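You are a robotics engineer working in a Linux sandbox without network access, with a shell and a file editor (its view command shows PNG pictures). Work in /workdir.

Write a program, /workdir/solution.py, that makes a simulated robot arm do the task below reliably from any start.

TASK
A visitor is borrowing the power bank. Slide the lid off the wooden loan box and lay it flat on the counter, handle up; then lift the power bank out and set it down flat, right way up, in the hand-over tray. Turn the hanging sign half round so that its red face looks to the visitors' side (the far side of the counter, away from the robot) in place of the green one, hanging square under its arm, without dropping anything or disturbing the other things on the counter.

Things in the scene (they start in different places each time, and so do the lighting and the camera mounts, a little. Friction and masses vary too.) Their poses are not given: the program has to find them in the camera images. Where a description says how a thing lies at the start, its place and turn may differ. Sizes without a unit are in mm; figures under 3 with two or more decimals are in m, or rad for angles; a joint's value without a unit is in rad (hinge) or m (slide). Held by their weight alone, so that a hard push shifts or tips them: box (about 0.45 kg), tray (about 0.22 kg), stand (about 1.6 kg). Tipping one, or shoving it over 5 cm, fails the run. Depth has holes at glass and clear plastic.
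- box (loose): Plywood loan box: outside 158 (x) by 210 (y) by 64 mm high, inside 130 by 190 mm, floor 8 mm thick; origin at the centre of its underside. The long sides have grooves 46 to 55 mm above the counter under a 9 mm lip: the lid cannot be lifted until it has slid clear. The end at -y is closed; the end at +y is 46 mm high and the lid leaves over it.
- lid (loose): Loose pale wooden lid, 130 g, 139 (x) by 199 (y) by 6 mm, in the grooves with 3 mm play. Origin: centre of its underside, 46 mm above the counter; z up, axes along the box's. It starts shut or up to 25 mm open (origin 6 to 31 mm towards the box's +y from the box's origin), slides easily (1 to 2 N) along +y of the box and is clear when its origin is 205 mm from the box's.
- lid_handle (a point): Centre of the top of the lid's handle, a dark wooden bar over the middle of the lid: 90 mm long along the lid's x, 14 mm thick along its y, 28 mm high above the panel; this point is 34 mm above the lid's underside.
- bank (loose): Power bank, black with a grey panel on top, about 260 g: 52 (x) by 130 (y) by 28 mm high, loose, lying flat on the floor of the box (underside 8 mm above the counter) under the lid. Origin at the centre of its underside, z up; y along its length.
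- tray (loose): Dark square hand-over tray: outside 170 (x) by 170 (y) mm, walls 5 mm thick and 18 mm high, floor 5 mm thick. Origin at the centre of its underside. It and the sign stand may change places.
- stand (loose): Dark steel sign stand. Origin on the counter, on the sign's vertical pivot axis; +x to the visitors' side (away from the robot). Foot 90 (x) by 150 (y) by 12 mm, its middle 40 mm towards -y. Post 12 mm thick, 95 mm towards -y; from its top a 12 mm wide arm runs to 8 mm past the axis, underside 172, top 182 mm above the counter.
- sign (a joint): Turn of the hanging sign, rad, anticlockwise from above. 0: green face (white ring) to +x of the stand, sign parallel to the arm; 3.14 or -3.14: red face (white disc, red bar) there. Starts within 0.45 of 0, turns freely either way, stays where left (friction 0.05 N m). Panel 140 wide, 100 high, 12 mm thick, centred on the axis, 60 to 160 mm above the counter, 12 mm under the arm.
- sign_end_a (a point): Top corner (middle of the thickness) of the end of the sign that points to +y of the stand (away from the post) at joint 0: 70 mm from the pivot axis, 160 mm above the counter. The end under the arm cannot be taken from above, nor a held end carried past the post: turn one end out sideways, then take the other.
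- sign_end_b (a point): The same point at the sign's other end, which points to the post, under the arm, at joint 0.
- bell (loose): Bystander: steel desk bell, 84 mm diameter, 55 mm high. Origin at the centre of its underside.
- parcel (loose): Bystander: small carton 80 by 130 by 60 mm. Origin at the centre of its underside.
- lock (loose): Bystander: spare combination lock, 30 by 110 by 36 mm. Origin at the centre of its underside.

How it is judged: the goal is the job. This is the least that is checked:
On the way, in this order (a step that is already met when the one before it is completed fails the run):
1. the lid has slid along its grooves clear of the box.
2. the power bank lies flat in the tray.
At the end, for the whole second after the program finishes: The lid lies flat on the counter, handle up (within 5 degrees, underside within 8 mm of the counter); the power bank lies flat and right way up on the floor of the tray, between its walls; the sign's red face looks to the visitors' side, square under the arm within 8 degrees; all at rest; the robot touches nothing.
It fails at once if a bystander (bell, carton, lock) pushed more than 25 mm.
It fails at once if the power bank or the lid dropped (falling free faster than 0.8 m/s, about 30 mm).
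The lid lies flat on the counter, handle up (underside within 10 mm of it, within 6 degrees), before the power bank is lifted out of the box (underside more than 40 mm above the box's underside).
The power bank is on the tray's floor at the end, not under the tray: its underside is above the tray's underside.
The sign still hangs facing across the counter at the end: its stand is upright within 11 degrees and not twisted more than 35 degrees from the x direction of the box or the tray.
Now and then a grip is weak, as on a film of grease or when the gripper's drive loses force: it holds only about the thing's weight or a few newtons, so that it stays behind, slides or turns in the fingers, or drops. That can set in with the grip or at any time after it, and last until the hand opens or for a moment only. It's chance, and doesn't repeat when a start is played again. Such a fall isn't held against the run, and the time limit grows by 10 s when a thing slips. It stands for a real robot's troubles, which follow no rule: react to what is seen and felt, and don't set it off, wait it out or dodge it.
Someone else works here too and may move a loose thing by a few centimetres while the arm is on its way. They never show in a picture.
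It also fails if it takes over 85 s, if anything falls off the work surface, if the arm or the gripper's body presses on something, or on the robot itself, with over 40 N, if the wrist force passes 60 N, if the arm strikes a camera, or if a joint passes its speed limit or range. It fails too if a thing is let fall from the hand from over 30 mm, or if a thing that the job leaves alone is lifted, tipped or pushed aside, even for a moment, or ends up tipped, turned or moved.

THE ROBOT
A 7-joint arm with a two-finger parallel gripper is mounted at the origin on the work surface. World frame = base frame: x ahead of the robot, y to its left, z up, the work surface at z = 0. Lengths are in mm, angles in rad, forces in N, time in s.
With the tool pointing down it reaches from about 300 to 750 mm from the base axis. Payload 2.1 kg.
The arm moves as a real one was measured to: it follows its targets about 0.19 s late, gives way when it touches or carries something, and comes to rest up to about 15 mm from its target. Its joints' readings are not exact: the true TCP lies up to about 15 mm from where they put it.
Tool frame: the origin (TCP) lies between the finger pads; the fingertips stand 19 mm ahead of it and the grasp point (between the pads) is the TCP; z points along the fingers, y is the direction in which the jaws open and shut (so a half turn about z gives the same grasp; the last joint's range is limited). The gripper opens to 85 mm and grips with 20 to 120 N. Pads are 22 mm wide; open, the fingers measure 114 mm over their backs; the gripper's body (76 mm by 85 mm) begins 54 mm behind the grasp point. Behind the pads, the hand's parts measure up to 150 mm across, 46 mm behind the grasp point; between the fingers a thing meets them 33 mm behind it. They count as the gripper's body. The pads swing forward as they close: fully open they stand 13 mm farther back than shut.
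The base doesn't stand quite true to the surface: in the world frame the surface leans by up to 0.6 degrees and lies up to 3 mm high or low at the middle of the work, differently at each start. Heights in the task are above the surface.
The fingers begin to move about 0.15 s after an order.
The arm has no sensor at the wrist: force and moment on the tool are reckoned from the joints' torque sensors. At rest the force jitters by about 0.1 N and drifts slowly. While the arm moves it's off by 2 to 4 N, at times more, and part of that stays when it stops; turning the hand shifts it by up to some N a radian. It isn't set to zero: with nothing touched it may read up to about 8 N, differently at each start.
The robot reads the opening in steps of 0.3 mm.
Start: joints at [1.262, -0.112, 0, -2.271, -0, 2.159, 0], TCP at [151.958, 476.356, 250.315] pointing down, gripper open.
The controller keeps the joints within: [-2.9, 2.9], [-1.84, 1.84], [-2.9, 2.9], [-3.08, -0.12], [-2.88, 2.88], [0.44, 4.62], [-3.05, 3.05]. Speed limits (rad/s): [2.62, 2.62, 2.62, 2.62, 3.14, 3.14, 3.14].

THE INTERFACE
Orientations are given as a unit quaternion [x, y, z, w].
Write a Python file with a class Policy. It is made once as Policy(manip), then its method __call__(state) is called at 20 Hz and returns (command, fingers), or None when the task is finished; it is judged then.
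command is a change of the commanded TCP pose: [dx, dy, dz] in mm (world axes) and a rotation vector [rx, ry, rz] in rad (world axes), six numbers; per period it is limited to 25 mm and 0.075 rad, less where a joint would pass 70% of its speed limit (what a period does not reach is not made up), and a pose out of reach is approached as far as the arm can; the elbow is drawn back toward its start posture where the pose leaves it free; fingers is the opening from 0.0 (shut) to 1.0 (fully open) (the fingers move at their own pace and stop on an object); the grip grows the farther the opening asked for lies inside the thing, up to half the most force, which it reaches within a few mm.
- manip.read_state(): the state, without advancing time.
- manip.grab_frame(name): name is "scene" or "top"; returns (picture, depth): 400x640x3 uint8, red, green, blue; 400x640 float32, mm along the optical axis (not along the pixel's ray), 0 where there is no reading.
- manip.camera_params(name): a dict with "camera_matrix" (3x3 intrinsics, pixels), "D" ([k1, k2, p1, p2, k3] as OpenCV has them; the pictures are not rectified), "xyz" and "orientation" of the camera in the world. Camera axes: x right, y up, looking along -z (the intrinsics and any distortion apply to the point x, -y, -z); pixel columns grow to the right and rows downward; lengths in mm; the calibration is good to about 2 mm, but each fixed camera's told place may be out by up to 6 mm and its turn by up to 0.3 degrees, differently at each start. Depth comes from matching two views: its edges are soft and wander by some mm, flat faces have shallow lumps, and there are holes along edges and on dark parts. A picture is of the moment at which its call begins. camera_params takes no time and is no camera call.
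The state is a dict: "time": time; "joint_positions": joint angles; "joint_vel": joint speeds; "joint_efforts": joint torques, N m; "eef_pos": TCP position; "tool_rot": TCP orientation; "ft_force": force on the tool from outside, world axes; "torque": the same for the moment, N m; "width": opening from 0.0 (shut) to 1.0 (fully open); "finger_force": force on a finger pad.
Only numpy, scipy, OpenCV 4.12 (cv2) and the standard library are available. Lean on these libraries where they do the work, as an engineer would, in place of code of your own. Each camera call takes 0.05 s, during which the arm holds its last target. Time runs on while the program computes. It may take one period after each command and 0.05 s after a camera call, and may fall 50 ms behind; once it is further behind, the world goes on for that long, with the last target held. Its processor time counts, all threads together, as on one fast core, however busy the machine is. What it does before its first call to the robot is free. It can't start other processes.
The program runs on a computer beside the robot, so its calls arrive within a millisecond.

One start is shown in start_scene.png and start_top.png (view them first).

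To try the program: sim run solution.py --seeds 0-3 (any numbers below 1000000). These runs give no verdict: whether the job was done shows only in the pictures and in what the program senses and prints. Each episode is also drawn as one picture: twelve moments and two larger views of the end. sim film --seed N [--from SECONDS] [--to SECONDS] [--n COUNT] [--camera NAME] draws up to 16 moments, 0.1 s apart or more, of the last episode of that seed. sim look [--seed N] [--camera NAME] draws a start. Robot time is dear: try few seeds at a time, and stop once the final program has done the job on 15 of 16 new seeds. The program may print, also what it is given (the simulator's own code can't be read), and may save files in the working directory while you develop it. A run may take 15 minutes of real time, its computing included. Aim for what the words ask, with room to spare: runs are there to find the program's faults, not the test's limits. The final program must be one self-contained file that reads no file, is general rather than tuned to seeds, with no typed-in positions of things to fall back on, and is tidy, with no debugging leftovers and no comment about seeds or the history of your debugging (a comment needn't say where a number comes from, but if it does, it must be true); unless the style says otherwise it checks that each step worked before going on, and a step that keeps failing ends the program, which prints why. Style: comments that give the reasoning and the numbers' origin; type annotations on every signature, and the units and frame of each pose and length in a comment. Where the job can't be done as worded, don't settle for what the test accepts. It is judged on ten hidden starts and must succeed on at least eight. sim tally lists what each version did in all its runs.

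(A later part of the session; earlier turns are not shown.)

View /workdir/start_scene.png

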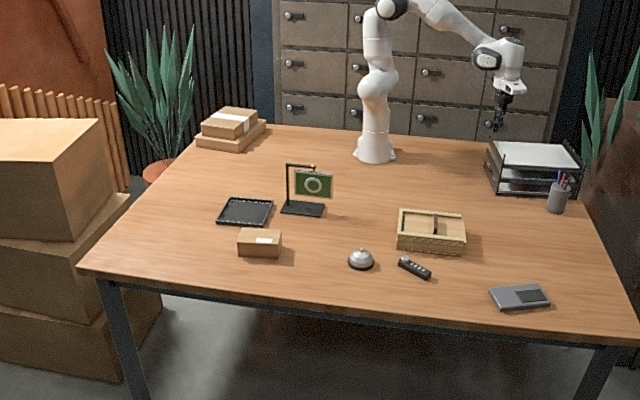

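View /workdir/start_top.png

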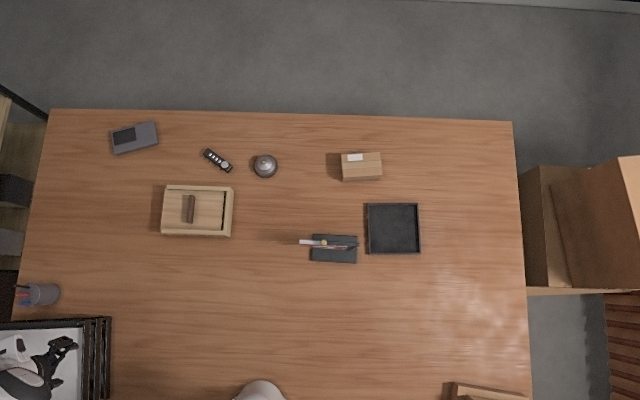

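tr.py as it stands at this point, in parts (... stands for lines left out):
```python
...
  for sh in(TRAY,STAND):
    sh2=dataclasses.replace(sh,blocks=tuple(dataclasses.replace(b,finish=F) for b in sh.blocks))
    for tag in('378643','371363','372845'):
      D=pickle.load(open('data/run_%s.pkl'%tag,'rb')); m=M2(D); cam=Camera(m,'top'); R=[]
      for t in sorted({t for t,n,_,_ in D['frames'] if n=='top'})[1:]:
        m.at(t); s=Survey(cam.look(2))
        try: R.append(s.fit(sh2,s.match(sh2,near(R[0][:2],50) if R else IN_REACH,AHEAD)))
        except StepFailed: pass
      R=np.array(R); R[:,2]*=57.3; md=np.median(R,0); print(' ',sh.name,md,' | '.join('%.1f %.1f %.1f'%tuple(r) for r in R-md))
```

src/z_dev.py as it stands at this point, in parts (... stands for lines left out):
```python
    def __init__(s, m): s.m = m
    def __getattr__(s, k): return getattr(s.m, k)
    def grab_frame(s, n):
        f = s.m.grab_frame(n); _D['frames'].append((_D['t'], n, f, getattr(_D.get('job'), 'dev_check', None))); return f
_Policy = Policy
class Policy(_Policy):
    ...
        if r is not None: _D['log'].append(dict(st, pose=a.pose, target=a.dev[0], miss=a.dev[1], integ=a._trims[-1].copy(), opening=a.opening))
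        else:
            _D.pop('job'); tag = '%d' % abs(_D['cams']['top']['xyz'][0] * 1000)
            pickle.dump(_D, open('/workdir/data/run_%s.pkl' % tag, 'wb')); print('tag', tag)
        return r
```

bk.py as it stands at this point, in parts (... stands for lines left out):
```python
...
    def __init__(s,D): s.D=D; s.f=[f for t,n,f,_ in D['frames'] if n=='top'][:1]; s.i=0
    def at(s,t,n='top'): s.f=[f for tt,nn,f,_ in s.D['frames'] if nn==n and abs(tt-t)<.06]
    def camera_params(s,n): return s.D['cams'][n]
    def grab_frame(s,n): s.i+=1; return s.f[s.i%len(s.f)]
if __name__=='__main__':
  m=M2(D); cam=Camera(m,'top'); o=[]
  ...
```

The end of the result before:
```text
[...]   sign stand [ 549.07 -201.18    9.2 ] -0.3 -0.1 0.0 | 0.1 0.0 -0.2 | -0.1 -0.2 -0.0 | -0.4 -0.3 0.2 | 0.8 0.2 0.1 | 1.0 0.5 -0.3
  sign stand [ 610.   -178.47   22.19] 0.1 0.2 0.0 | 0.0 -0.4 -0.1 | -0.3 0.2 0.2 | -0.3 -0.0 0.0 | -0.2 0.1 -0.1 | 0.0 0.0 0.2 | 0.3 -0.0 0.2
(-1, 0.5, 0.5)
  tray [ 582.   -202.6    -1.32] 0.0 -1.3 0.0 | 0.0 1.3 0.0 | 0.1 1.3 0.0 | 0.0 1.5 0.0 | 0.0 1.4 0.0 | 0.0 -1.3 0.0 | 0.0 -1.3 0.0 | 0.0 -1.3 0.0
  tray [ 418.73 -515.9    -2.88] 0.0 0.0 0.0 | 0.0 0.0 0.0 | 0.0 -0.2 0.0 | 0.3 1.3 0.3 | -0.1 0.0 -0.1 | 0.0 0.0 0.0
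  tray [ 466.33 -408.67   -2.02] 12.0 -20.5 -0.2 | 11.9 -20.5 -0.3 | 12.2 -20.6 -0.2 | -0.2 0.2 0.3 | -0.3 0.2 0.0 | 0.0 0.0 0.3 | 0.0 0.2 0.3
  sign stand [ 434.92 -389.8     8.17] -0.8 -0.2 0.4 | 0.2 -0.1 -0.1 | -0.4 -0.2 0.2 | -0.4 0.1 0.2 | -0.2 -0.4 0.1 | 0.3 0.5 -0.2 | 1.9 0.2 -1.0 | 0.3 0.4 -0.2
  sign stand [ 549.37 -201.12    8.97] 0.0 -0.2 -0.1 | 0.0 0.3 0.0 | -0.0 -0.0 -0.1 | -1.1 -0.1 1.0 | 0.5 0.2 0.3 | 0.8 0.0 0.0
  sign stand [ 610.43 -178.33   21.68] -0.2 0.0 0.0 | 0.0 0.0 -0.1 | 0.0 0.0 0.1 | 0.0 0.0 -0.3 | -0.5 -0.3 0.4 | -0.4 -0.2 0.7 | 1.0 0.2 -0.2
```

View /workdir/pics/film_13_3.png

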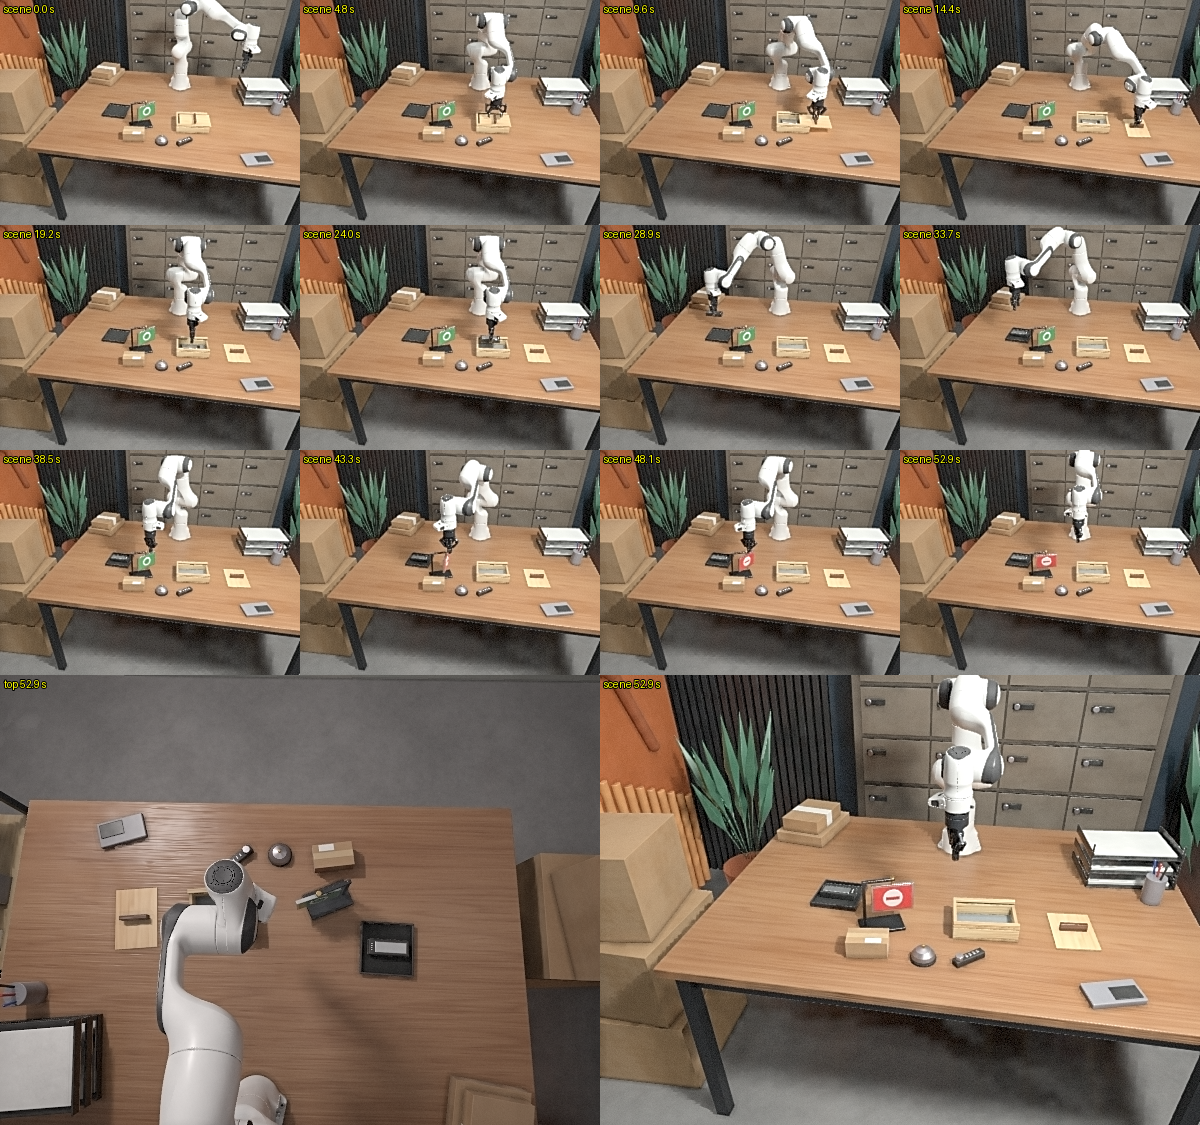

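```bash
cd /workdir; rm data/run_370129.pkl; python3 - <<'E'
from ed import *
sub(A,'''TRAY = Shape("tray", (Block((0, 0), (170, 170), (0, 18), BLACK),), band(30, 60), (0, 1, 1), 12)''',
'''# The tray's rim is lighter than its inside, so both of the rim's edges show.
TRAY = Shape("tray", (Block((0, 0), (170, 170), (0, 18), BLACK),
                      Block((0, 0), (160, 160), (18, 18), BLACK)), ridge, (0, 1, 1), 12)''')
E
cat > tr.py <<'E'
from bk import *
import v,dataclasses
SS={}
for tag in('378643','371363','372845'):
      D=pickle.load(open('data/run_%s.pkl'%tag,'rb')); m=M2(D); cam=Camera(m,'top'); SS[tag]=[]
      for t in sorted({t for t,n,_,_ in D['frames'] if n=='top'})[1:]:
        m.at(t); SS[tag].append(Survey(cam.look(2)))
for c in((-1,0,0),(-1,.4,0),(-1,.7,0),(-1,0,.5)):
  print(c)
  F=Finish(.9,1,c)
  for sh in(TRAY,):
    sh2=dataclasses.replace(sh,blocks=tuple(dataclasses.replace(b,finish=F) for b in sh.blocks))
    for tag in SS:
      R=[]
      for s in SS[tag]:
        p=s.match(sh2,near(R[0][:2],50) if R else IN_REACH,AHEAD); R.append(s.fit(sh2,p))
      R=np.array(R); R[:,2]*=57.3; md=np.median(R,0); print(' ',sh.name,md,p,' | '.join('%.1f %.1f %.1f'%tuple(r) for r in R-md))
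o=[]
for s in SS['372845'][::2]:
    p=s.fit(TRAY,s.match(TRAY,IN_REACH,AHEAD)); k=7; cam=s.view.camera
    im=cv2.resize(s.view.picture,None,fx=k,fy=k,interpolation=0).clip(0,255).astype('u1'); im=(255*(im/255)**.7).astype('u1'); draw(im,cam,TRAY,p,0,k)
    u,v=(cam.project(np.array([[p[0],p[1],10.]]))[0]*k).astype(int); o.append(im[v-240:v+240,u-240:u+240])
cv2.imwrite('Z.png',np.hstack(o)[...,::-1])
E
python3 tr.py
```

View /workdir/Z.png

```text
(-1, 0, 0)
  tray [ 581.67 -202.18   -1.38] [ 584. -204.    0.] -0.1 -0.2 0.2 | 0.0 0.1 -0.1 | -0.1 -0.1 0.1 | 0.0 -0.1 -0.1 | 0.0 -0.2 -0.1 | 0.0 0.1 -0.1 | -0.1 1.7 0.1 | 0.0 1.3 0.1
  tray [ 420.23 -514.33   -2.42] [ 420.   -516.     -0.09] 0.0 0.0 0.0 | -0.2 0.0 -0.2 | 0.0 0.0 0.0 | 0.0 0.0 0.0 | 0.0 0.0 0.0 | 0.0 -0.1 -0.1
  tray [ 468.87 -407.67   -1.26] [ 468. -408.    0.] 12.3 -19.0 0.0 | 12.6 -19.4 0.5 | 12.2 -19.1 0.2 | 0.0 0.0 -2.1 | -1.3 2.0 0.0 | -1.4 1.9 -0.3 | -1.0 1.8 0.0
(-1, 0.4, 0)
  tray [ 581.67 -202.1    -1.43] [ 584. -204.    0.] 0.0 0.0 0.0 | 0.0 0.0 0.0 | 0.0 0.0 0.0 | 0.0 -0.2 0.0 | 0.0 -0.2 0.0 | 0.0 0.0 0.0 | 0.1 1.1 0.2 | 0.1 1.1 0.2
  tray [ 419.63 -514.33   -2.62] [ 420.   -516.     -0.09] 0.4 0.0 0.0 | -0.9 -0.1 -0.0 | -0.9 -0.1 -0.0 | 0.6 0.0 0.2 | -0.4 0.0 -0.1 | 0.6 0.0 0.1
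  tray [ 468.7  -407.53   -1.95] [ 468. -408.    0.] 11.7 -21.5 -0.2 | 10.6 -21.5 -0.5 | 11.9 -21.6 0.0 | -0.6 0.0 -1.5 | 0.0 1.8 0.5 | -1.5 1.7 0.5 | -1.1 1.6 0.5
(-1, 0.7, 0)
  tray [ 581.67 -202.1    -1.43] [ 584. -204.    0.] 0.0 0.0 0.0 | 0.2 0.0 0.0 | 0.2 -0.2 0.2 | 0.0 -0.2 0.0 | 0.0 -0.2 0.0 | 0.0 0.0 0.0 | 0.0 0.5 0.0 | 0.1 0.8 0.2
  tray [ 418.73 -514.33   -2.71] [ 420.   -516.     -0.09] -0.2 -0.1 0.1 | 0.0 0.0 -0.1 | 0.0 0.0 -0.1 | 1.2 0.0 0.3 | -0.1 0.0 -0.1 | 1.2 0.0 0.2
  tray [ 467.8  -407.43   -2.18] [ 468. -408.    0.] 12.1 -21.5 0.0 | 11.6 -21.2 -0.2 | 12.1 -21.5 0.0 | 0.0 0.0 -0.8 | -0.9 1.9 0.3 | -0.6 1.5 0.5 | -0.7 1.5 0.4
(-1, 0, 0.5)
  tray [ 581.67 -202.1    -1.43] [ 584. -204.    0.] 0.0 0.0 0.0 | 0.2 -0.2 0.2 | 0.0 0.0 0.0 | 0.0 -0.2 0.0 | 0.0 -0.3 0.0 | 0.0 0.0 0.0 | 0.0 0.5 0.0 | 0.1 1.1 0.2
  tray [ 419.33 -514.33   -2.65] [ 420.   -516.     -0.09] 0.6 0.0 0.3 | -0.6 0.0 -0.1 | -0.6 0.0 -0.1 | 0.7 0.0 0.2 | -0.7 0.0 -0.1 | 0.7 0.0 0.1
  tray [ 468.33 -407.13   -2.01] [ 468. -408.    0.] 11.7 -21.9 0.0 | 11.4 -21.7 -0.3 | 11.6 -22.0 -0.2 | 0.0 0.0 -1.1 | -0.8 1.6 0.3 | -1.2 1.2 0.2 | -1.2 1.2 0.2
```

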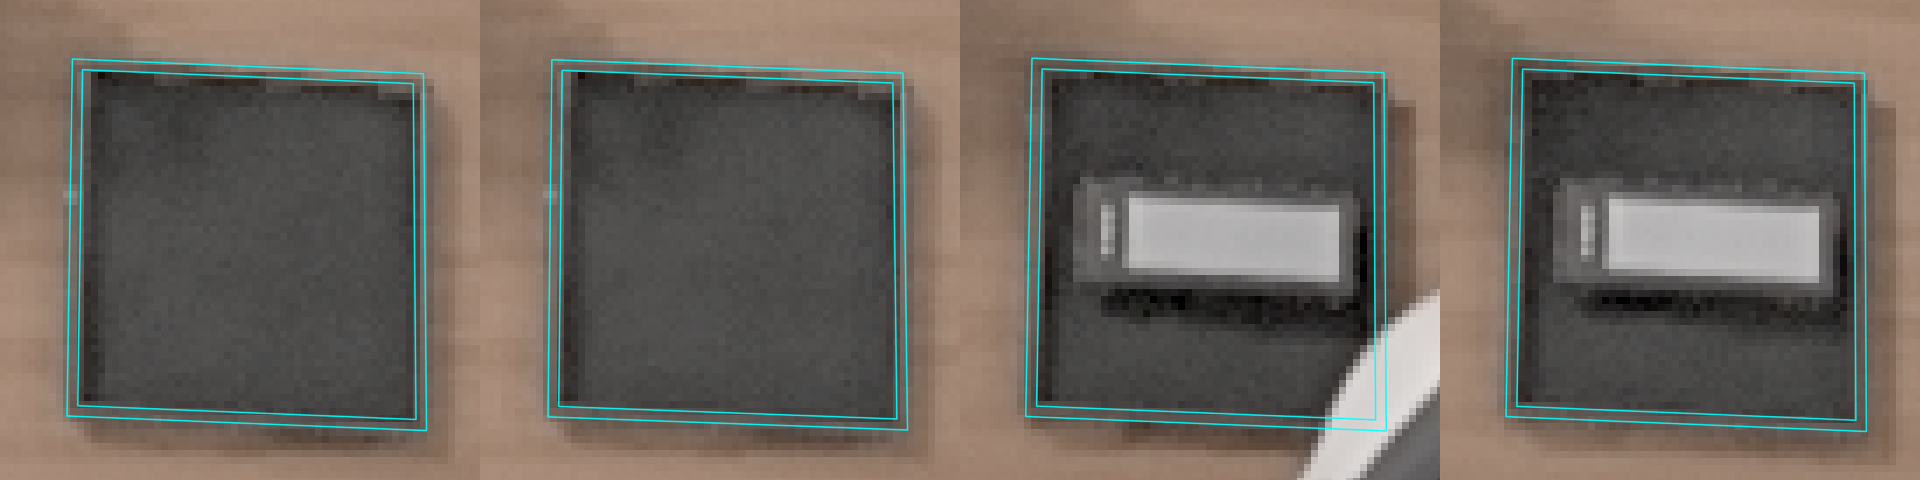

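```bash
cd /workdir; python3 - <<'E'
from ed import *
sub(A,"BLACK = Finish(0.9, 1.0, (-1.0, 0.0, 0.0))","BLACK = Finish(0.9, 1.0, (-1.0, 0.4, 0.0))",
'''class StepFailed(Exception):
    """A step cannot be completed; the message says why."""
''','''class StepFailed(Exception):
    """A step cannot be completed; the message says why."""


class NotSeen(StepFailed):
    """A thing cannot be made out; another look may still show it."""


class Setback(Exception):
    """Something went otherwise than planned; the step has to look again and retry."""
''','raise StepFailed(f"cannot see','raise NotSeen(f"cannot see','raise StepFailed("too little','raise NotSeen("too little',
'''    def match(self''','''    def hides(self, shape: Shape, pose: Array) -> bool:
        """Whether more than a third of the place of a thing at a pose is out of sight."""
        local = to_local(pose, CELL_XY)
        place = ((local > shape.outline().min(0)) & (local < shape.outline().max(0))).all(-1)
        return self.seen[place].mean() < 2 / 3

    def match(self''')
sub(B,'''class Setback(Exception):
    """Something went otherwise than planned; the step has to look again and retry."""


''','',"    return min(likeness) > 0.7","    return min(likeness) > 0.6  # measured: over 0.75 when unmoved, under 0.35 when moved",
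'''        spans = np.maximum(np.linalg.norm(legs[:, :3], axis=1) / speed,
                           np.abs(legs[:, 3]) / TURN_SPEED)
''','''        spans = np.max([np.linalg.norm(legs[:, :3], axis=1) / speed, -legs[:, 2] / SINK_SPEED,
                        np.abs(legs[:, 3]) / TURN_SPEED], axis=0)
''',"TOUCH_SPEED =","SINK_SPEED = 230.0  # mm/s; a descent at full speed was measured to overshoot by 12 mm\nTOUCH_SPEED =",
'''            if np.linalg.norm(self.forces[-1] - self.forces[0]) > bump:''','''            if self.jolt > bump:''',
'''            if np.linalg.norm(self.forces[-1] - self.forces[0]) > 20:''','''            if self.jolt > 20:''',
'''stop if the force jumps by more than bump (N).

        Only a jump counts, because the reckoned force drifts by several N in motion.
        """''','''stop at a jolt of more than bump (N)."""''',
'''    @property
    def grip_is_weak''','''    @property
    def jolt(self) -> float:
        """How far (N) the force has jumped within 0.4 s. Only a jump tells of a contact,
        because the reckoned force drifts by several N in motion."""
        return float(np.linalg.norm(self.forces[-1] - np.median(list(self.forces)[:3], axis=0)))

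    @property
    def grip_is_weak''',
'''        self.opening = 0.0
        yield from self.wait(0.3)  # the fingers begin to move 0.15 s after the order
''','''        # At their own pace the pads strike the thing downwards with up to 60 N for an instant.
        for opening in np.arange(min(self.width, width + 30), width - 4, -70 * PERIOD):
            self.opening = opening
            yield from self.step(self.target)
        self.opening = 0.0
        yield from self.wait(0.15)  # the fingers' delay
''')
span(C,"    # The arm as a chain","\n\ndef stand_points",'''    # The arm as a chain of balls, sized from the pictures: fingers, gripper and wrist
    # above the TCP, then the forearm, which bulges to the left, back to the elbow. Columns:
    # share of the TCP's distance from the base; leftward offset, height and radius (mm).
    z = hand[2]
    share, left, height, radius = np.array([
        (1, 0, z, 50), (1, 0, z + 70, 70), (1, 0, z + 180, 85), (1, 0, z + 340, 60),
        (0.82, 0, z + 270, 65), (0.82, 85, z + 270, 65), (0.6, 75, 0.7 * z + 385, 70),
        (0.4, 20, 0.35 * z + 515, 80), (0.15, 0, 650, 85)]).T
    leftward = WAYPOINTS @ rot2(np.pi / 2).T / np.linalg.norm(WAYPOINTS, axis=1, keepdims=True)
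    balls = WAYPOINTS[:, None] * share[:, None] + leftward[:, None] * left[:, None]
    spread = camera.origin[2] / (camera.origin[2] - height)
    shadows = camera.origin[:2] + (balls - camera.origin[:2]) * spread[:, None]
    clear = np.min([np.linalg.norm(shadows - centre, axis=-1) - radius * spread - size
                    for centre, size in things], axis=(0, 2))
    detour = np.linalg.norm(WAYPOINTS - hand[:2], axis=1)
    return WAYPOINTS[np.argmin(detour - 20 * np.minimum(clear, 0))]
''')
span(C,"# ----------------------------------------------------------------------------- the job","class Policy",'''# ----------------------------------------------------------------------------- the job

ATTEMPTS = 6  # per step; the sign needs two when all goes well
HANDLE_WIDTH = 14.0  # mm
BANK_WIDTH = 52.0  # mm
LID_CLEAR = 205.0  # mm from the box's origin to the lid's
LID_GRIP = 6 + 4 + tip_reach(0)  # mm from the underside up to the TCP: tips 4 mm off the panel
BANK_GRIP = 10 + tip_reach(BANK_WIDTH)  # the same for the power bank: tips 10 mm off the floor
PUSH_RADIUS = 52.0  # mm from the sign's pivot: the 22 mm pads end 7 mm short of its end
PUSH_OFFSET = 20.0  # mm from the sign's middle to the TCP: half of its 12 mm, a finger's 14 mm
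PUSH_HEIGHT = 160 - 20 + tip_reach(0)  # mm of the TCP: tips 20 mm below the sign's top
SIGN_TOLERANCE = np.radians(3.5)  # leaves over half of the 8 degrees for the camera's error

Sights = list[tuple[Array, float]]  # centres and radii (mm, counter) that a look has to show


class Job:
    """The three steps. Each looks, acts, and looks again until it sees that it is done."""

    survey: Survey  # the latest look of the top camera
    reference: View  # the scene camera's view at the same time
    obstacle: Array  # points (mm, counter) along the stand's arm and its sign

    def __init__(self, manip: Any, state: dict) -> None:
        self.top, self.scene = Camera(manip, "top"), Camera(manip, "scene")
        self.arm = Arm(state, (self.top.slope + self.scene.slope) / 2)
        self.poses: dict[Shape, Array] = {}  # where box, tray and stand were last seen

    def run(self) -> Steps:
        """Do the whole job; raises StepFailed if a step cannot be done."""
        self.look()
        self.locate(TRAY)
        self.locate(STAND)
        yield from self.remove_lid()
        yield from self.hand_over_bank()
        yield from self.turn_sign()

    def report(self, message: Any) -> None:
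        """Print a message with the time."""
        print(f"{self.arm.state['time']:.1f} s: {message}")

    # ---- looking

    def look(self) -> None:
        """Take both cameras' views."""
        self.reference = self.scene.look()
        self.survey = Survey(self.top.look(2))

    def look_at(self, sights: Sights) -> Steps:
        """Take the empty hand up and out of the top camera's way, and look."""
        _, _, z, yaw = self.arm.target
        yield from self.arm.rise(min(z + 40, TRAVEL_HEIGHT), 150)
        above = np.r_[self.arm.target[:2], TRAVEL_HEIGHT, yaw]
        aside = viewpoint(self.top, above, sights)
        yield from self.arm.move(above, np.r_[aside, TRAVEL_HEIGHT, self.arm.nearest_yaw(yaw, aside)])
        yield from self.arm.settle(12)
        self.look()

    def make_out(self, shape: Shape, around: Array, radius: float) -> Steps:
        """Pose, underside's height (mm) and tilt (rad) of the lid or the power bank, expected
        within a radius of a point (mm, counter). If it is not there, it is sought more widely."""
        locate = self.locate_lid if shape is LID else self.locate_bank
        try:
            return locate(near(around, radius))
        except NotSeen as reason:
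            self.report(f"{reason}; looking more widely")
        yield from self.look_at([(around, radius + 100)])
        return locate(near(around, radius + 150))

    def locate(self, shape: Shape) -> Array:
        """Pose of the box, tray or stand. Once seen, it is sought within 10 cm of there,
        and taken to be still there while the arm hides it."""
        known = self.poses.get(shape)
        if known is None or not self.survey.hides(shape, known):
            region = IN_REACH if known is None else near(known[:2], 100)
            yaws = HALF_TURN[9:27] if shape is TRAY else AHEAD  # a square repeats every 90 degrees
            self.poses[shape] = self.survey.fit(shape, self.survey.match(shape, region, yaws))
        note(f"{shape.name} {self.poses[shape]} {'' if known is not self.poses[shape] else 'HIDDEN'}")  # DEV
        return self.poses[shape]

    def locate_lid(self, region: Array) -> tuple[Array, float, float]:
        """Pose, underside's height (mm) and tilt (rad) of the lid."""
        pose = self.survey.match(LID, region, HALF_TURN)
        top, tilt = self.survey.top_face(pose, (55, 85))
        pose = self.survey.fit(LID, pose, top - 6)
        note(f"lid {pose} base {top - 6:.1f} tilt {np.degrees(tilt):.1f}")  # DEV
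        return pose, top - 6, tilt

    def locate_bank(self, region: Array) -> tuple[Array, float, float]:
        """Pose, underside's height (mm) and tilt (rad) of the power bank."""
        pose = self.survey.match(BANK, region, HALF_TURN)
        top, tilt = self.survey.top_face(pose, (18, 55))
        panel = self.survey.fit(PANEL, pose, top - 28)

        def contrast(inner: Any, outer: Any) -> float:
            return self.survey.brightness(panel, inner, top) / self.survey.brightness(panel, outer, top)

        face = contrast(corners(8, 30), corners(22, 30))  # measured: 2.4 and more
        lights = [contrast([(x, y) for x in (-9, -3, 3, 9)], [(-20, y), (20, y)]) for y in (60, -60)]
        pose = np.r_[to_counter(panel, [0, 6 if lights[0] > lights[1] else -6]), panel[2]]
        note(f"bank {pose} base {top - 28:.1f} tilt {np.degrees(tilt):.1f} face {face:.1f} lights {np.array(lights)}")  # DEV
        if face < 1.3:
            raise NotSeen("cannot see the power bank lying right way up")
        return pose, top - 28, tilt

    def check_unmoved(self, shape: Shape, pose: Array, base: float = 0.0) -> None:
        """Raise a Setback if a thing, its underside at base (mm), has left its pose."""
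        outline = shape.outline()
        outline = outline + 12 * np.sign(outline - outline.mean(0))  # the cameras may disagree
        solid = prism(to_counter(pose, outline), base - 5, base + shape.blocks[-1].z[1] + 5)
        self.dev_check = (solid, self.arm.hull())  # DEV
        if not unmoved(self.reference, self.scene.look(), solid, self.arm.hull()):
            raise Setback(f"the {shape.name} has been moved")

    def learn(self, surprise: Array) -> None:
        """Correct the hand's place by how far (mm, counter) a thing it left lay from it."""
        note(f"learn {surprise} error {self.arm.error}")  # DEV
        # Arm (15 mm) and camera (6 mm, 0.3 degrees) together are not out by more than this.
        if np.linalg.norm(self.arm.error[:2] + surprise) < 28:
            self.arm.error[:2] += surprise

    # ---- moving

    def hover(self, xy: Array, z: float, yaw: float, opening: float) -> Steps:
        """Take the empty hand over everything to a pose, with an opening (mm)."""
        self.arm.opening = opening
        yield from self.arm.rise(TRAVEL_HEIGHT)
        yield from self.arm.move(np.r_[xy, TRAVEL_HEIGHT, yaw], np.r_[xy, z, yaw])
        yield from self.arm.settle(3)

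    def carry(self, xy: Array, yaw: float) -> Steps:
        """Carry the power bank round the stand, staying low in case it should slip."""
        start = self.arm.target
        end = np.r_[xy, start[2], yaw]
        via = way_round(start[:2], xy, self.obstacle)
        if via is None:
            lift = np.array([0, 0, STAND_TOP + 30 - CARRY_HEIGHT, 0])
            yield from self.arm.move(start + lift, end + lift, end, speed=200)
        else:
            first, second = np.linalg.norm([via - start[:2], xy - via], axis=1) + 1e-6
            via_yaw = start[3] + (yaw - start[3]) * first / (first + second)
            yield from self.arm.move(np.r_[via, start[2], via_yaw], end, speed=280)
        yield from self.arm.settle(3)

    def recover(self, setback: Setback) -> Steps:
        """Leave the hand empty and free to rise, lowering what it still holds."""
        self.report(f"{setback}; looking again")
        if self.arm.held_width:
            try:
                yield from self.arm.touch_down(LID_GRIP, 30)
            except Setback as second:
                self.report(second)
        if self.arm.opening < self.arm.width - 0.3:
            yield from self.arm.release()

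    # ---- the lid

    def remove_lid(self) -> Steps:
        """Get the lid out of its grooves and flat on the counter."""
        around, radius = self.locate(BOX)[:2], 60.0
        taken = left = None
        for attempt in range(ATTEMPTS + 1):
            lid, base, tilt = yield from self.make_out(LID, around, radius)
            box = self.locate(BOX)
            if base < 5 and tilt < np.radians(3.5):
                if left is not None:
                    self.learn_from_lid(taken, left, lid)
                self.report("the lid lies on the counter")
                return
            if attempt == ATTEMPTS:
                break
            along = to_local(box, lid[:2])
            in_grooves = (abs(along[0]) < 25 and along[1] < LID_CLEAR and base > 36
                          and abs(wrap(lid[2] - box[2], np.pi)) < 0.2)
            if in_grooves:  # they hide the lid's sides, but also say where it is
                lid, base = np.r_[to_counter(box, [0, along[1]]), box[2]], GROOVE_HEIGHT
            left = None
            try:
                taken = yield from self.take_lid(box, lid, base, in_grooves)
                if in_grooves:
                    yield from self.slide_lid(box)
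                else:
                    yield from self.arm.rise(CARRY_HEIGHT + LID_GRIP, 100)
                left = yield from self.lay_lid()
            except Setback as setback:
                yield from self.recover(setback)
            around, radius = self.arm.pose[:2], 130.0
            yield from self.look_at([(box[:2], 130), (around, 100)])
        raise StepFailed("the lid does not get flat on the counter")

    def take_lid(self, box: Array, lid: Array, base: float, in_grooves: bool) -> Steps:
        """Grip the handle of the lid, whose underside is at base (mm).

        Returns the lid's offset (mm, counter) from the hand, and the hand's yaw.
        """
        opening = 70.0  # mm: 28 mm each side of the handle, as the hand's error is unknown yet
        aim = lid[:2]
        if in_grooves:  # closing fingers draw the lid to them; they must not ram it shut
            aim = to_counter(box, [0, max(to_local(box, aim)[1], 18)])
        yaw = self.arm.nearest_yaw(lid[2], aim)
        on_panel = base + 6 + tip_reach(opening)
        yield from self.hover(aim, on_panel + 55, yaw, opening)
        self.check_unmoved(LID, lid, base)
        touched = yield from self.arm.touch_down(on_panel, 18)
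        note(f"touch lid {touched - on_panel:.1f}")  # DEV
        if touched > on_panel + 21:
            raise Setback("a finger landed on the handle")
        if in_grooves:
            self.arm.error[2] += on_panel - touched
        yield from self.arm.rise(self.arm.target[2] + base + LID_GRIP - on_panel, 60)
        yield from self.arm.grip(HANDLE_WIDTH)
        return np.r_[lid[:2] - self.arm.pose[:2], self.arm.pose[3]]

    def slide_lid(self, box: Array) -> Steps:
        """Draw the held lid out of its grooves."""
        def draw_to(distance: float) -> Steps:
            travel = distance - to_local(box, self.arm.target[:2])[1]
            if travel > 5:
                yield from self.arm.slide(self.arm.target + np.r_[travel * rot2(box[2])[:, 1], 0, 0])

        # The grooves carry the lid up to here, so this is the last place to renew the grip.
        yield from draw_to(150)
        if self.arm.grip_is_weak:
            self.report("the grip on the lid is weak; gripping again")
            yield from self.arm.wait(0.3)  # for the lagging hand to stop
            yield from self.arm.release()
            yield from self.arm.grip(HANDLE_WIDTH)
        for _ in range(2):
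            # Far enough for the lid's corners (121 mm) to swing past the box's end (105 mm).
            yield from draw_to(242)
            survey = Survey(self.top.look())
            box = survey.fit(BOX, survey.match(BOX, near(box[:2], 60), box[2] + AHEAD[6:11]))
            note(f"box after slide {box - self.poses[BOX]}")  # DEV
            if to_local(box, self.arm.target[:2])[1] > 234:
                return
        raise Setback("the box follows the lid")

    def lay_lid(self) -> Steps:
        """Lay the held lid on the counter; return the hand's pose there."""
        x, y, z, yaw = self.arm.target
        place = lid_place(self.survey, np.array([x, y]))
        note(f"lid place {place} from {self.arm.target}")  # DEV
        # A quarter turn sets the jaws as the power bank needs them, and lets the lid's
        # place show the hand's error in both directions.
        turn = np.pi / 2 if yaw < 1 else -np.pi / 2
        yield from self.arm.move(np.r_[place, z, yaw + turn], speed=200)
        yield from self.arm.settle(3)
        return (yield from self.arm.set_down(LID_GRIP))

    def learn_from_lid(self, taken: Array, left: Array, lid: Array) -> None:
        """Learn the hand's error from what take_lid and lay_lid returned and the lid's pose."""
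        if abs(wrap(lid[2] - left[3], np.pi)) > 0.05:
            return  # it has shifted since
        # The jaws centred the lid across the handle, but along it the error e stayed in the
        # grip. With u and v the handle's direction when taken and when left:
        # lid = hand + e + ((offset - e) . u) v
        u, v = rot2(taken[2])[:, 0], rot2(left[3])[:, 0]
        self.learn(np.linalg.solve(np.eye(2) - np.outer(v, u),
                                   lid[:2] - left[:2] - (taken[:2] @ u) * v))

    # ---- the power bank

    def hand_over_bank(self) -> Steps:
        """Get the power bank flat on the floor of the tray."""
        around, radius = self.poses[BOX][:2], 90.0
        left = None
        for attempt in range(ATTEMPTS + 1):
            bank, base, tilt = yield from self.make_out(BANK, around, radius)
            tray, stand = self.locate(TRAY), self.locate(STAND)
            self.obstacle = stand_points(stand, self.survey.sign_angle(stand))
            # An end on the rim would lift the middle by 6 mm and tilt it by 5.7 degrees.
            inside = np.abs(to_local(tray, to_counter(bank, BANK.outline()))).max() < 83
            if inside and base < TRAY_FLOOR + 4 and tilt < np.radians(5):
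                if left is not None:  # the jaws centred it, so it shows the error across it
                    across = rot2(bank[2])[:, 0]
                    self.learn((bank[:2] - left[:2]) @ across * across)
                self.report("the power bank lies in the tray")
                return
            if attempt == ATTEMPTS:
                break
            left = None
            try:
                yield from self.take_bank(bank, base)
                left = yield from self.lay_bank(tray)
            except Setback as setback:
                yield from self.recover(setback)
            around, radius = self.arm.pose[:2], 180.0
            yield from self.look_at([(around, 110), (self.poses[TRAY][:2], 110), (stand[:2], 110)])
        raise StepFailed("the power bank does not get flat in the tray")

    def take_bank(self, bank: Array, base: float) -> Steps:
        """Grip the power bank, whose underside is at base (mm), and lift it."""
        in_box = to_local(self.locate(BOX), bank[:2])
        play = 12.0  # mm between each finger and the power bank
        if (np.abs(in_box) < [65, 95]).all():
            if base < BOX_FLOOR + 6:
                base = BOX_FLOOR
            # Share the narrower gap to a wall; a finger is about 20 mm thick at the rim.
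            play = np.clip((65 - abs(in_box[0]) - BANK_WIDTH / 2 - 20) / 2, 6, play)
        note(f"bank in box {in_box} {wrap(bank[2] - self.poses[BOX][2], np.pi):.2f} play {play:.1f}")  # DEV
        yaw = self.arm.nearest_yaw(bank[2] + np.pi / 2, bank[:2])
        yield from self.hover(bank[:2], CARRY_HEIGHT + BANK_GRIP, yaw, BANK_WIDTH + 2 * play)
        self.check_unmoved(BANK, bank, base)
        yield from self.arm.move(np.r_[bank[:2], base + BANK_GRIP, yaw], speed=50, bump=9)
        yield from self.arm.settle(2)
        yield from self.arm.grip(BANK_WIDTH)
        yield from self.arm.rise(CARRY_HEIGHT + BANK_GRIP, 90)
        yield from self.arm.settle(6)
        if self.arm.grip_is_weak:  # better put back here than dropped on the way
            raise Setback("the grip on the power bank is weak")

    def lay_bank(self, tray: Array) -> Steps:
        """Carry the held power bank to the tray and set it down; return the hand's pose there."""
        for _ in range(3):
            place = bank_place(tray, self.arm.target[3], self.obstacle)
            note(f"bank place {place}")  # DEV
            yield from self.carry(place[:2], self.arm.nearest_yaw(place[2] + np.pi / 2, place[:2]))
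            try:
                self.check_unmoved(TRAY, tray)
                break
            except Setback as setback:
                self.report(f"{setback}; looking again")
            aside = viewpoint(self.top, self.arm.target, [(tray[:2], 130)])
            yield from self.carry(aside, self.arm.target[3])
            self.look()
            tray = self.locate(TRAY)
        else:
            raise Setback("the tray does not stay put")
        on_floor = TRAY_FLOOR + BANK_GRIP
        left = yield from self.arm.set_down(on_floor)
        if abs(left[2] - on_floor) < 7:  # more than that is a slip, not the arm's error
            self.arm.error[2] += on_floor - left[2]
        return left

    # ---- the sign

    def turn_sign(self) -> Steps:
        """Push the sign round clockwise, one end and then the other, until it hangs square."""
        pushed = None
        for attempt in range(ATTEMPTS + 1):
            stand = self.locate(STAND)
            angle = self.read_sign(stand)
            if pushed is not None:
                self.learn_from_sign(stand, angle, *pushed)
            if abs(angle + np.pi) < SIGN_TOLERANCE:
                self.report(f"the sign is red, {abs(np.degrees(angle + np.pi)):.1f} degrees off square")
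                return
            if attempt == ATTEMPTS:
                break
            # End a is pushed until end b is well out from the post; b does the rest.
            end, goal = (np.pi / 2, -2.1) if angle > -1.5 else (-np.pi / 2, -np.pi)
            pushed = None
            try:
                pushed = yield from self.push_sign(stand, end + angle, end + goal)
            except Setback as setback:
                yield from self.recover(setback)
            yield from self.look_at([(stand[:2], 125)])
        raise StepFailed("the sign does not come square with its red face out")

    def read_sign(self, stand: Array) -> float:
        """The sign's turn (rad): 0 with the green face out, -pi with the red one."""
        angle = self.survey.sign_angle(stand)
        # The face turned to the visitors tells the two ends apart; a sign that stands
        # more across than that is taken to be on its way round.
        if abs(angle) < 0.8:
            angle -= np.pi * shows_red(self.reference, stand + [0, 0, angle])
        elif angle > 0:
            angle -= np.pi
        note(f"sign {np.degrees(angle):.1f}")  # DEV
        return angle

    def push_sign(self, stand: Array, start: float, goal: float) -> Steps:
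        """Push an end of the sign from one bearing to another (rad, stand's frame).

        Returns the hand's farthest pose and the direction (counter) of the push there.
        """
        sense = np.sign(goal - start)
        # The jaws' axis follows the arc, so the hand's narrow side faces the pivot's knob.
        yaw = self.arm.nearest_yaw(stand[2] + start, stand[:2], goal - start)

        def behind(bearing: float, gap: float) -> Array:
            local = rot2(bearing) @ [PUSH_RADIUS, -sense * (PUSH_OFFSET + gap)]
            return np.r_[to_counter(stand, local), PUSH_HEIGHT, yaw + bearing - start]

        entry = behind(start, 14)
        yield from self.hover(entry[:2], STAND_TOP + 30, yaw, 0.0)
        self.check_unmoved(STAND, stand)
        yield from self.arm.move(entry, speed=70, bump=7)
        # The arc stops 7 mm short, which is as far as the arm was seen to overshoot.
        bearings = np.arange(start, goal - sense * 7 / PUSH_RADIUS, sense * 0.05)
        yield from self.arm.move(*(behind(bearing, 0) for bearing in bearings), behind(goal, 7),
                                 speed=55, bump=9)
        direction = sense * rot2(stand[2] + goal)[:, 1]
        hand = yield from self.arm.creep(behind(goal, 0), direction)
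        return hand, direction

    def learn_from_sign(self, stand: Array, angle: float, hand: Array, direction: Array) -> None:
        """Learn the hand's error along a push from the turn (rad) that the sign was left at."""
        normal = rot2(stand[2] + angle)[:, 0]
        normal *= np.sign(normal @ direction)
        if normal @ direction > np.cos(0.3):  # otherwise the finger was not touching it
            self.learn(((stand[:2] - hand[:2]) @ normal - PUSH_OFFSET) * normal)


''')
span(B,"    def firm_grip","    def release","")
sub('src/z_dev.py',"f = s.m.grab_frame(n); _D['frames'].append((_D['t'], n, f,","f = s.m.grab_frame(n); _D['frames'].append((_D['t'], n, (f[0], f[1].astype('f2') if n == 'top' else None),",
"            pickle.dump(_D,","            _D['frames'] = _D['frames'][:55]\n            pickle.dump(_D,")
sub('bk.py',"return s.f[s.i%len(s.f)]","f=s.f[s.i%len(s.f)]; return f[0],f[1].astype('f4')")
E
sh build.sh; sim run dev.py --seeds 2,4,5,6 | grep -v -E '^    [0-9.]+ (tray|sign stand|box \[|bank place)'
```

```text
seed 2: ran (58.27 s, 1.27 s of it while the program computed)
  peaks (forces smoothed over 0.04 s; joint_speed as a share of its limit): {'wrist_N': 7.4, 'joint_speed': 0.54}; upsets: ['tray was moved 19 mm at 24.5 s']
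  printed:
    0.2 lid [603.67 148.    -0.07] base 45.7 tilt 0.5
    4.1 unmoved [0.94 0.95] px 1991
    5.6 touch lid 6.8
    7.0 grip 12.7 force 59.5
    10.0 box after slide [-7.8   3.33 -0.  ]
    10.0 lid place [552. 428.] from [626.82 365.45  74.77  -0.07]
    13.2 set down 2.9
    15.4 lid [551.8  431.77   1.48] base -0.2 tilt 1.0
    15.4 learn [-1.06  4.28] error [ 0.    0.   -6.83]
    15.4 s: the lid lies on the counter
    15.4 bank [600.25 132.11  -0.14] base 8.2 tilt 0.7 face 3.4 lights [1.57 0.87]
    15.4 bank in box [-2.89  4.58] -0.06 play 8.1
    19.6 unmoved [0.76 0.96] px 918
    22.5 grip 50.5 force 63.2
    26.2 unmoved [ 0.33 -0.24] px 1590
    26.2 s: the tray has been moved; looking again
    28.8 unmoved [0.92 0.96] px 1645
    30.7 set down 1.6
    33.1 bank [ 570.85 -207.84    1.5 ] base 5.1 tilt 0.9 face 2.8 lights [1.24 2.22]
    33.1 learn [0.23 3.36] error [-1.06  4.28 -8.2 ]
    33.1 s: the power bank lies in the tray
    33.1 sign 0.6
    36.3 unmoved [0.96 0.95] px 3515
    42.9 sign -116.5
    42.9 learn [2.18 4.13] error [-0.83  7.65 -8.2 ]
    44.9 unmoved [0.98 0.97] px 3566
    50.3 sign -188.9
    50.3 learn [ 5.63 -1.02] error [ 1.35 11.77 -8.2 ]
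    52.5 unmoved [0.98 0.97] px 3044
    56.8 sign -176.6
    56.8 learn [-3.25 -0.13] error [ 6.98 10.75 -8.2 ]
    56.8 s: the sign is red, 3.4 degrees off square
    56.8 s: done
    tag 370129
seed 4: ran (55.83 s, 0.97 s of it while the program computed)
  peaks (forces smoothed over 0.04 s; joint_speed as a share of its limit): {'wrist_N': 8.32, 'joint_speed': 0.38}
  printed:
    0.1 lid [592.1  188.33  -0.08] base 46.3 tilt 0.6
    3.9 unmoved [0.96 0.98] px 1983
    5.3 touch lid 10.8
    6.7 grip 12.7 force 59.1
    9.8 box after slide [-6.57  3.47 -0.01]
    9.8 lid place [524. 464.] from [617.39 414.22  74.98  -0.08]
    13.1 set down 3.1
    15.3 lid [517.57 477.     1.47] base 0.2 tilt 0.8
    15.3 learn [-8.27  4.15] error [  0.    0.  -10.8]
    15.3 s: the lid lies on the counter
    15.3 bank [598.49 175.84  -0.09] base 9.2 tilt 1.8 face 3.3 lights [2.44 0.95]
    15.3 bank in box [ 5.51 -0.  ] -0.00 play 6.7
    18.6 unmoved [0.94 0.97] px 907
    21.0 grip 50.5 force 66.7
    27.7 unmoved [0.95 0.86] px 1536
    29.6 set down 1.1
    32.0 bank [ 480.67 -438.87    0.02] base 3.5 tilt 1.7 face 2.9 lights [1.59 0.97]
    32.0 learn [1.43 0.02] error [ -8.27   4.15 -12.1 ]
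    32.0 s: the power bank lies in the tray
    32.0 sign 22.2
    35.2 unmoved [0.99 0.98] px 3591
    42.2 sign -119.5
    42.2 learn [1.48 1.19] error [ -6.84   4.17 -12.1 ]
    44.3 unmoved [1. 1.] px 3686
    49.3 sign -176.1
    49.3 learn [-3.63  1.18] error [ -5.36   5.36 -12.1 ]
    50.5 unmoved [1. 1.] px 3500
    54.3 sign -181.1
    54.3 learn [ 1.15 -0.49] error [ -8.99   6.54 -12.1 ]
    54.3 s: the sign is red, 1.1 degrees off square
    54.3 s: done
    tag 369414
seed 5: ran (46.95 s, 0.95 s of it while the program computed)
  peaks (forces smoothed over 0.04 s; joint_speed as a share of its limit): {'wrist_N': 7.75, 'joint_speed': 0.38}
  printed:
    0.1 lid [546.27 215.1   -0.  ] base 45.9 tilt 1.3
    3.5 unmoved [0.96 0.95] px 1856
    5.0 touch lid 7.1
    6.4 grip 12.7 force 59.8
    9.5 box after slide [-5.57  2.23 -0.  ]
    9.5 lid place [500. 488.] from [534.97 441.53  75.06   0.01]
    12.7 set down 4.3
    14.9 lid [494.77 494.43  -1.58] base -0.1 tilt 0.2
    14.9 learn [-5.77  3.55] error [ 0.    0.   -7.14]
    14.9 s: the lid lies on the counter
    14.9 bank [521.19 217.79  -0.05] base 7.6 tilt 1.7 face 3.4 lights [1.62 0.92]
    14.9 bank in box [-7.59 15.8 ] -0.05 play 6.0
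    17.6 unmoved [0.83 0.92] px 861
    19.9 grip 50.5 force 65.2
    24.1 unmoved [0.95 0.93] px 1857
    26.0 set down -0.0
    28.4 bank [ 639.79 -242.37   -0.1 ] base 5.2 tilt 2.1 face 3.2 lights [1.96 1.  ]
    28.4 learn [-0.56  0.06] error [-5.77  3.55 -7.38]
    28.4 s: the power bank lies in the tray
    28.4 sign -11.8
    31.4 unmoved [0.99 0.98] px 3197
    37.5 sign -114.8
    37.5 learn [1.68 6.53] error [-6.33  3.61 -7.38]
    39.7 unmoved [0.99 0.99] px 3226
    45.3 sign -182.9
    45.3 learn [1.34 0.17] error [-4.65 10.13 -7.38]
    45.3 s: the sign is red, 2.9 degrees off square
    45.3 s: done
    tag 371107
seed 6: ran (51.04 s, 0.84 s of it while the program computed)
  peaks (forces smoothed over 0.04 s; joint_speed as a share of its limit): {'wrist_N': 8.86, 'joint_speed': 0.38}
  printed:
    0.1 lid [489.03 210.13   0.04] base 46.0 tilt 1.5
    3.4 unmoved [0.97 0.95] px 1698
    4.4 touch lid 9.7
    5.8 grip 12.7 force 59.4
    8.9 box after slide [-3.   0.9 -0. ]
    8.9 lid place [464. 488.] from [466.06 428.93  73.62   0.04]
    12.1 set down 4.5
    14.3 lid [454.67 504.13  -1.54] base 0.3 tilt 0.8
    14.3 learn [-11.36  -0.17] error [ 0.    0.   -9.71]
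    14.3 s: the lid lies on the counter
    14.3 bank [479.23 176.38   0.09] base 7.9 tilt 2.9 face 2.6 lights [1.92 0.88]
    14.3 bank in box [  3.   -11.82] 0.06 play 8.0
    17.0 unmoved [0.88 0.93] px 857
    19.5 grip 50.5 force 66.1
    22.2 unmoved [0.93 0.9 ] px 1634
    24.2 set down -1.7
    26.6 bank [459.5  -69.33   0.01] base 5.5 tilt 1.7 face 2.3 lights [1.57 1.02]
    26.6 learn [1.66 0.02] error [-11.36  -0.17  -7.95]
    26.6 s: the power bank lies in the tray
    26.6 sign -19.5
    29.7 unmoved [1. 1.] px 3579
    35.8 sign -112.7
    35.8 learn [2.92 7.78] error [-9.7  -0.15 -7.95]
    37.9 unmoved [0.99 0.97] px 3705
    43.3 sign -185.5
    43.3 learn [ 3.47 -0.2 ] error [-6.78  7.63 -7.95]
    45.4 unmoved [1. 1.] px 3226
    49.5 sign -178.4
    49.5 learn [0.14 0.01] error [-3.31  7.43 -7.95]
    49.5 s: the sign is red, 1.6 degrees off square
    49.5 s: done
    tag 406986
seed 2 drawn, picture: /workdir/pics/film_17_2.png
seed 4 drawn, picture: /workdir/pics/film_17_4.png
seed 5 drawn, picture: /workdir/pics/film_17_5.png
seed 6 drawn, picture: /workdir/pics/film_17_6.png
4 run
```

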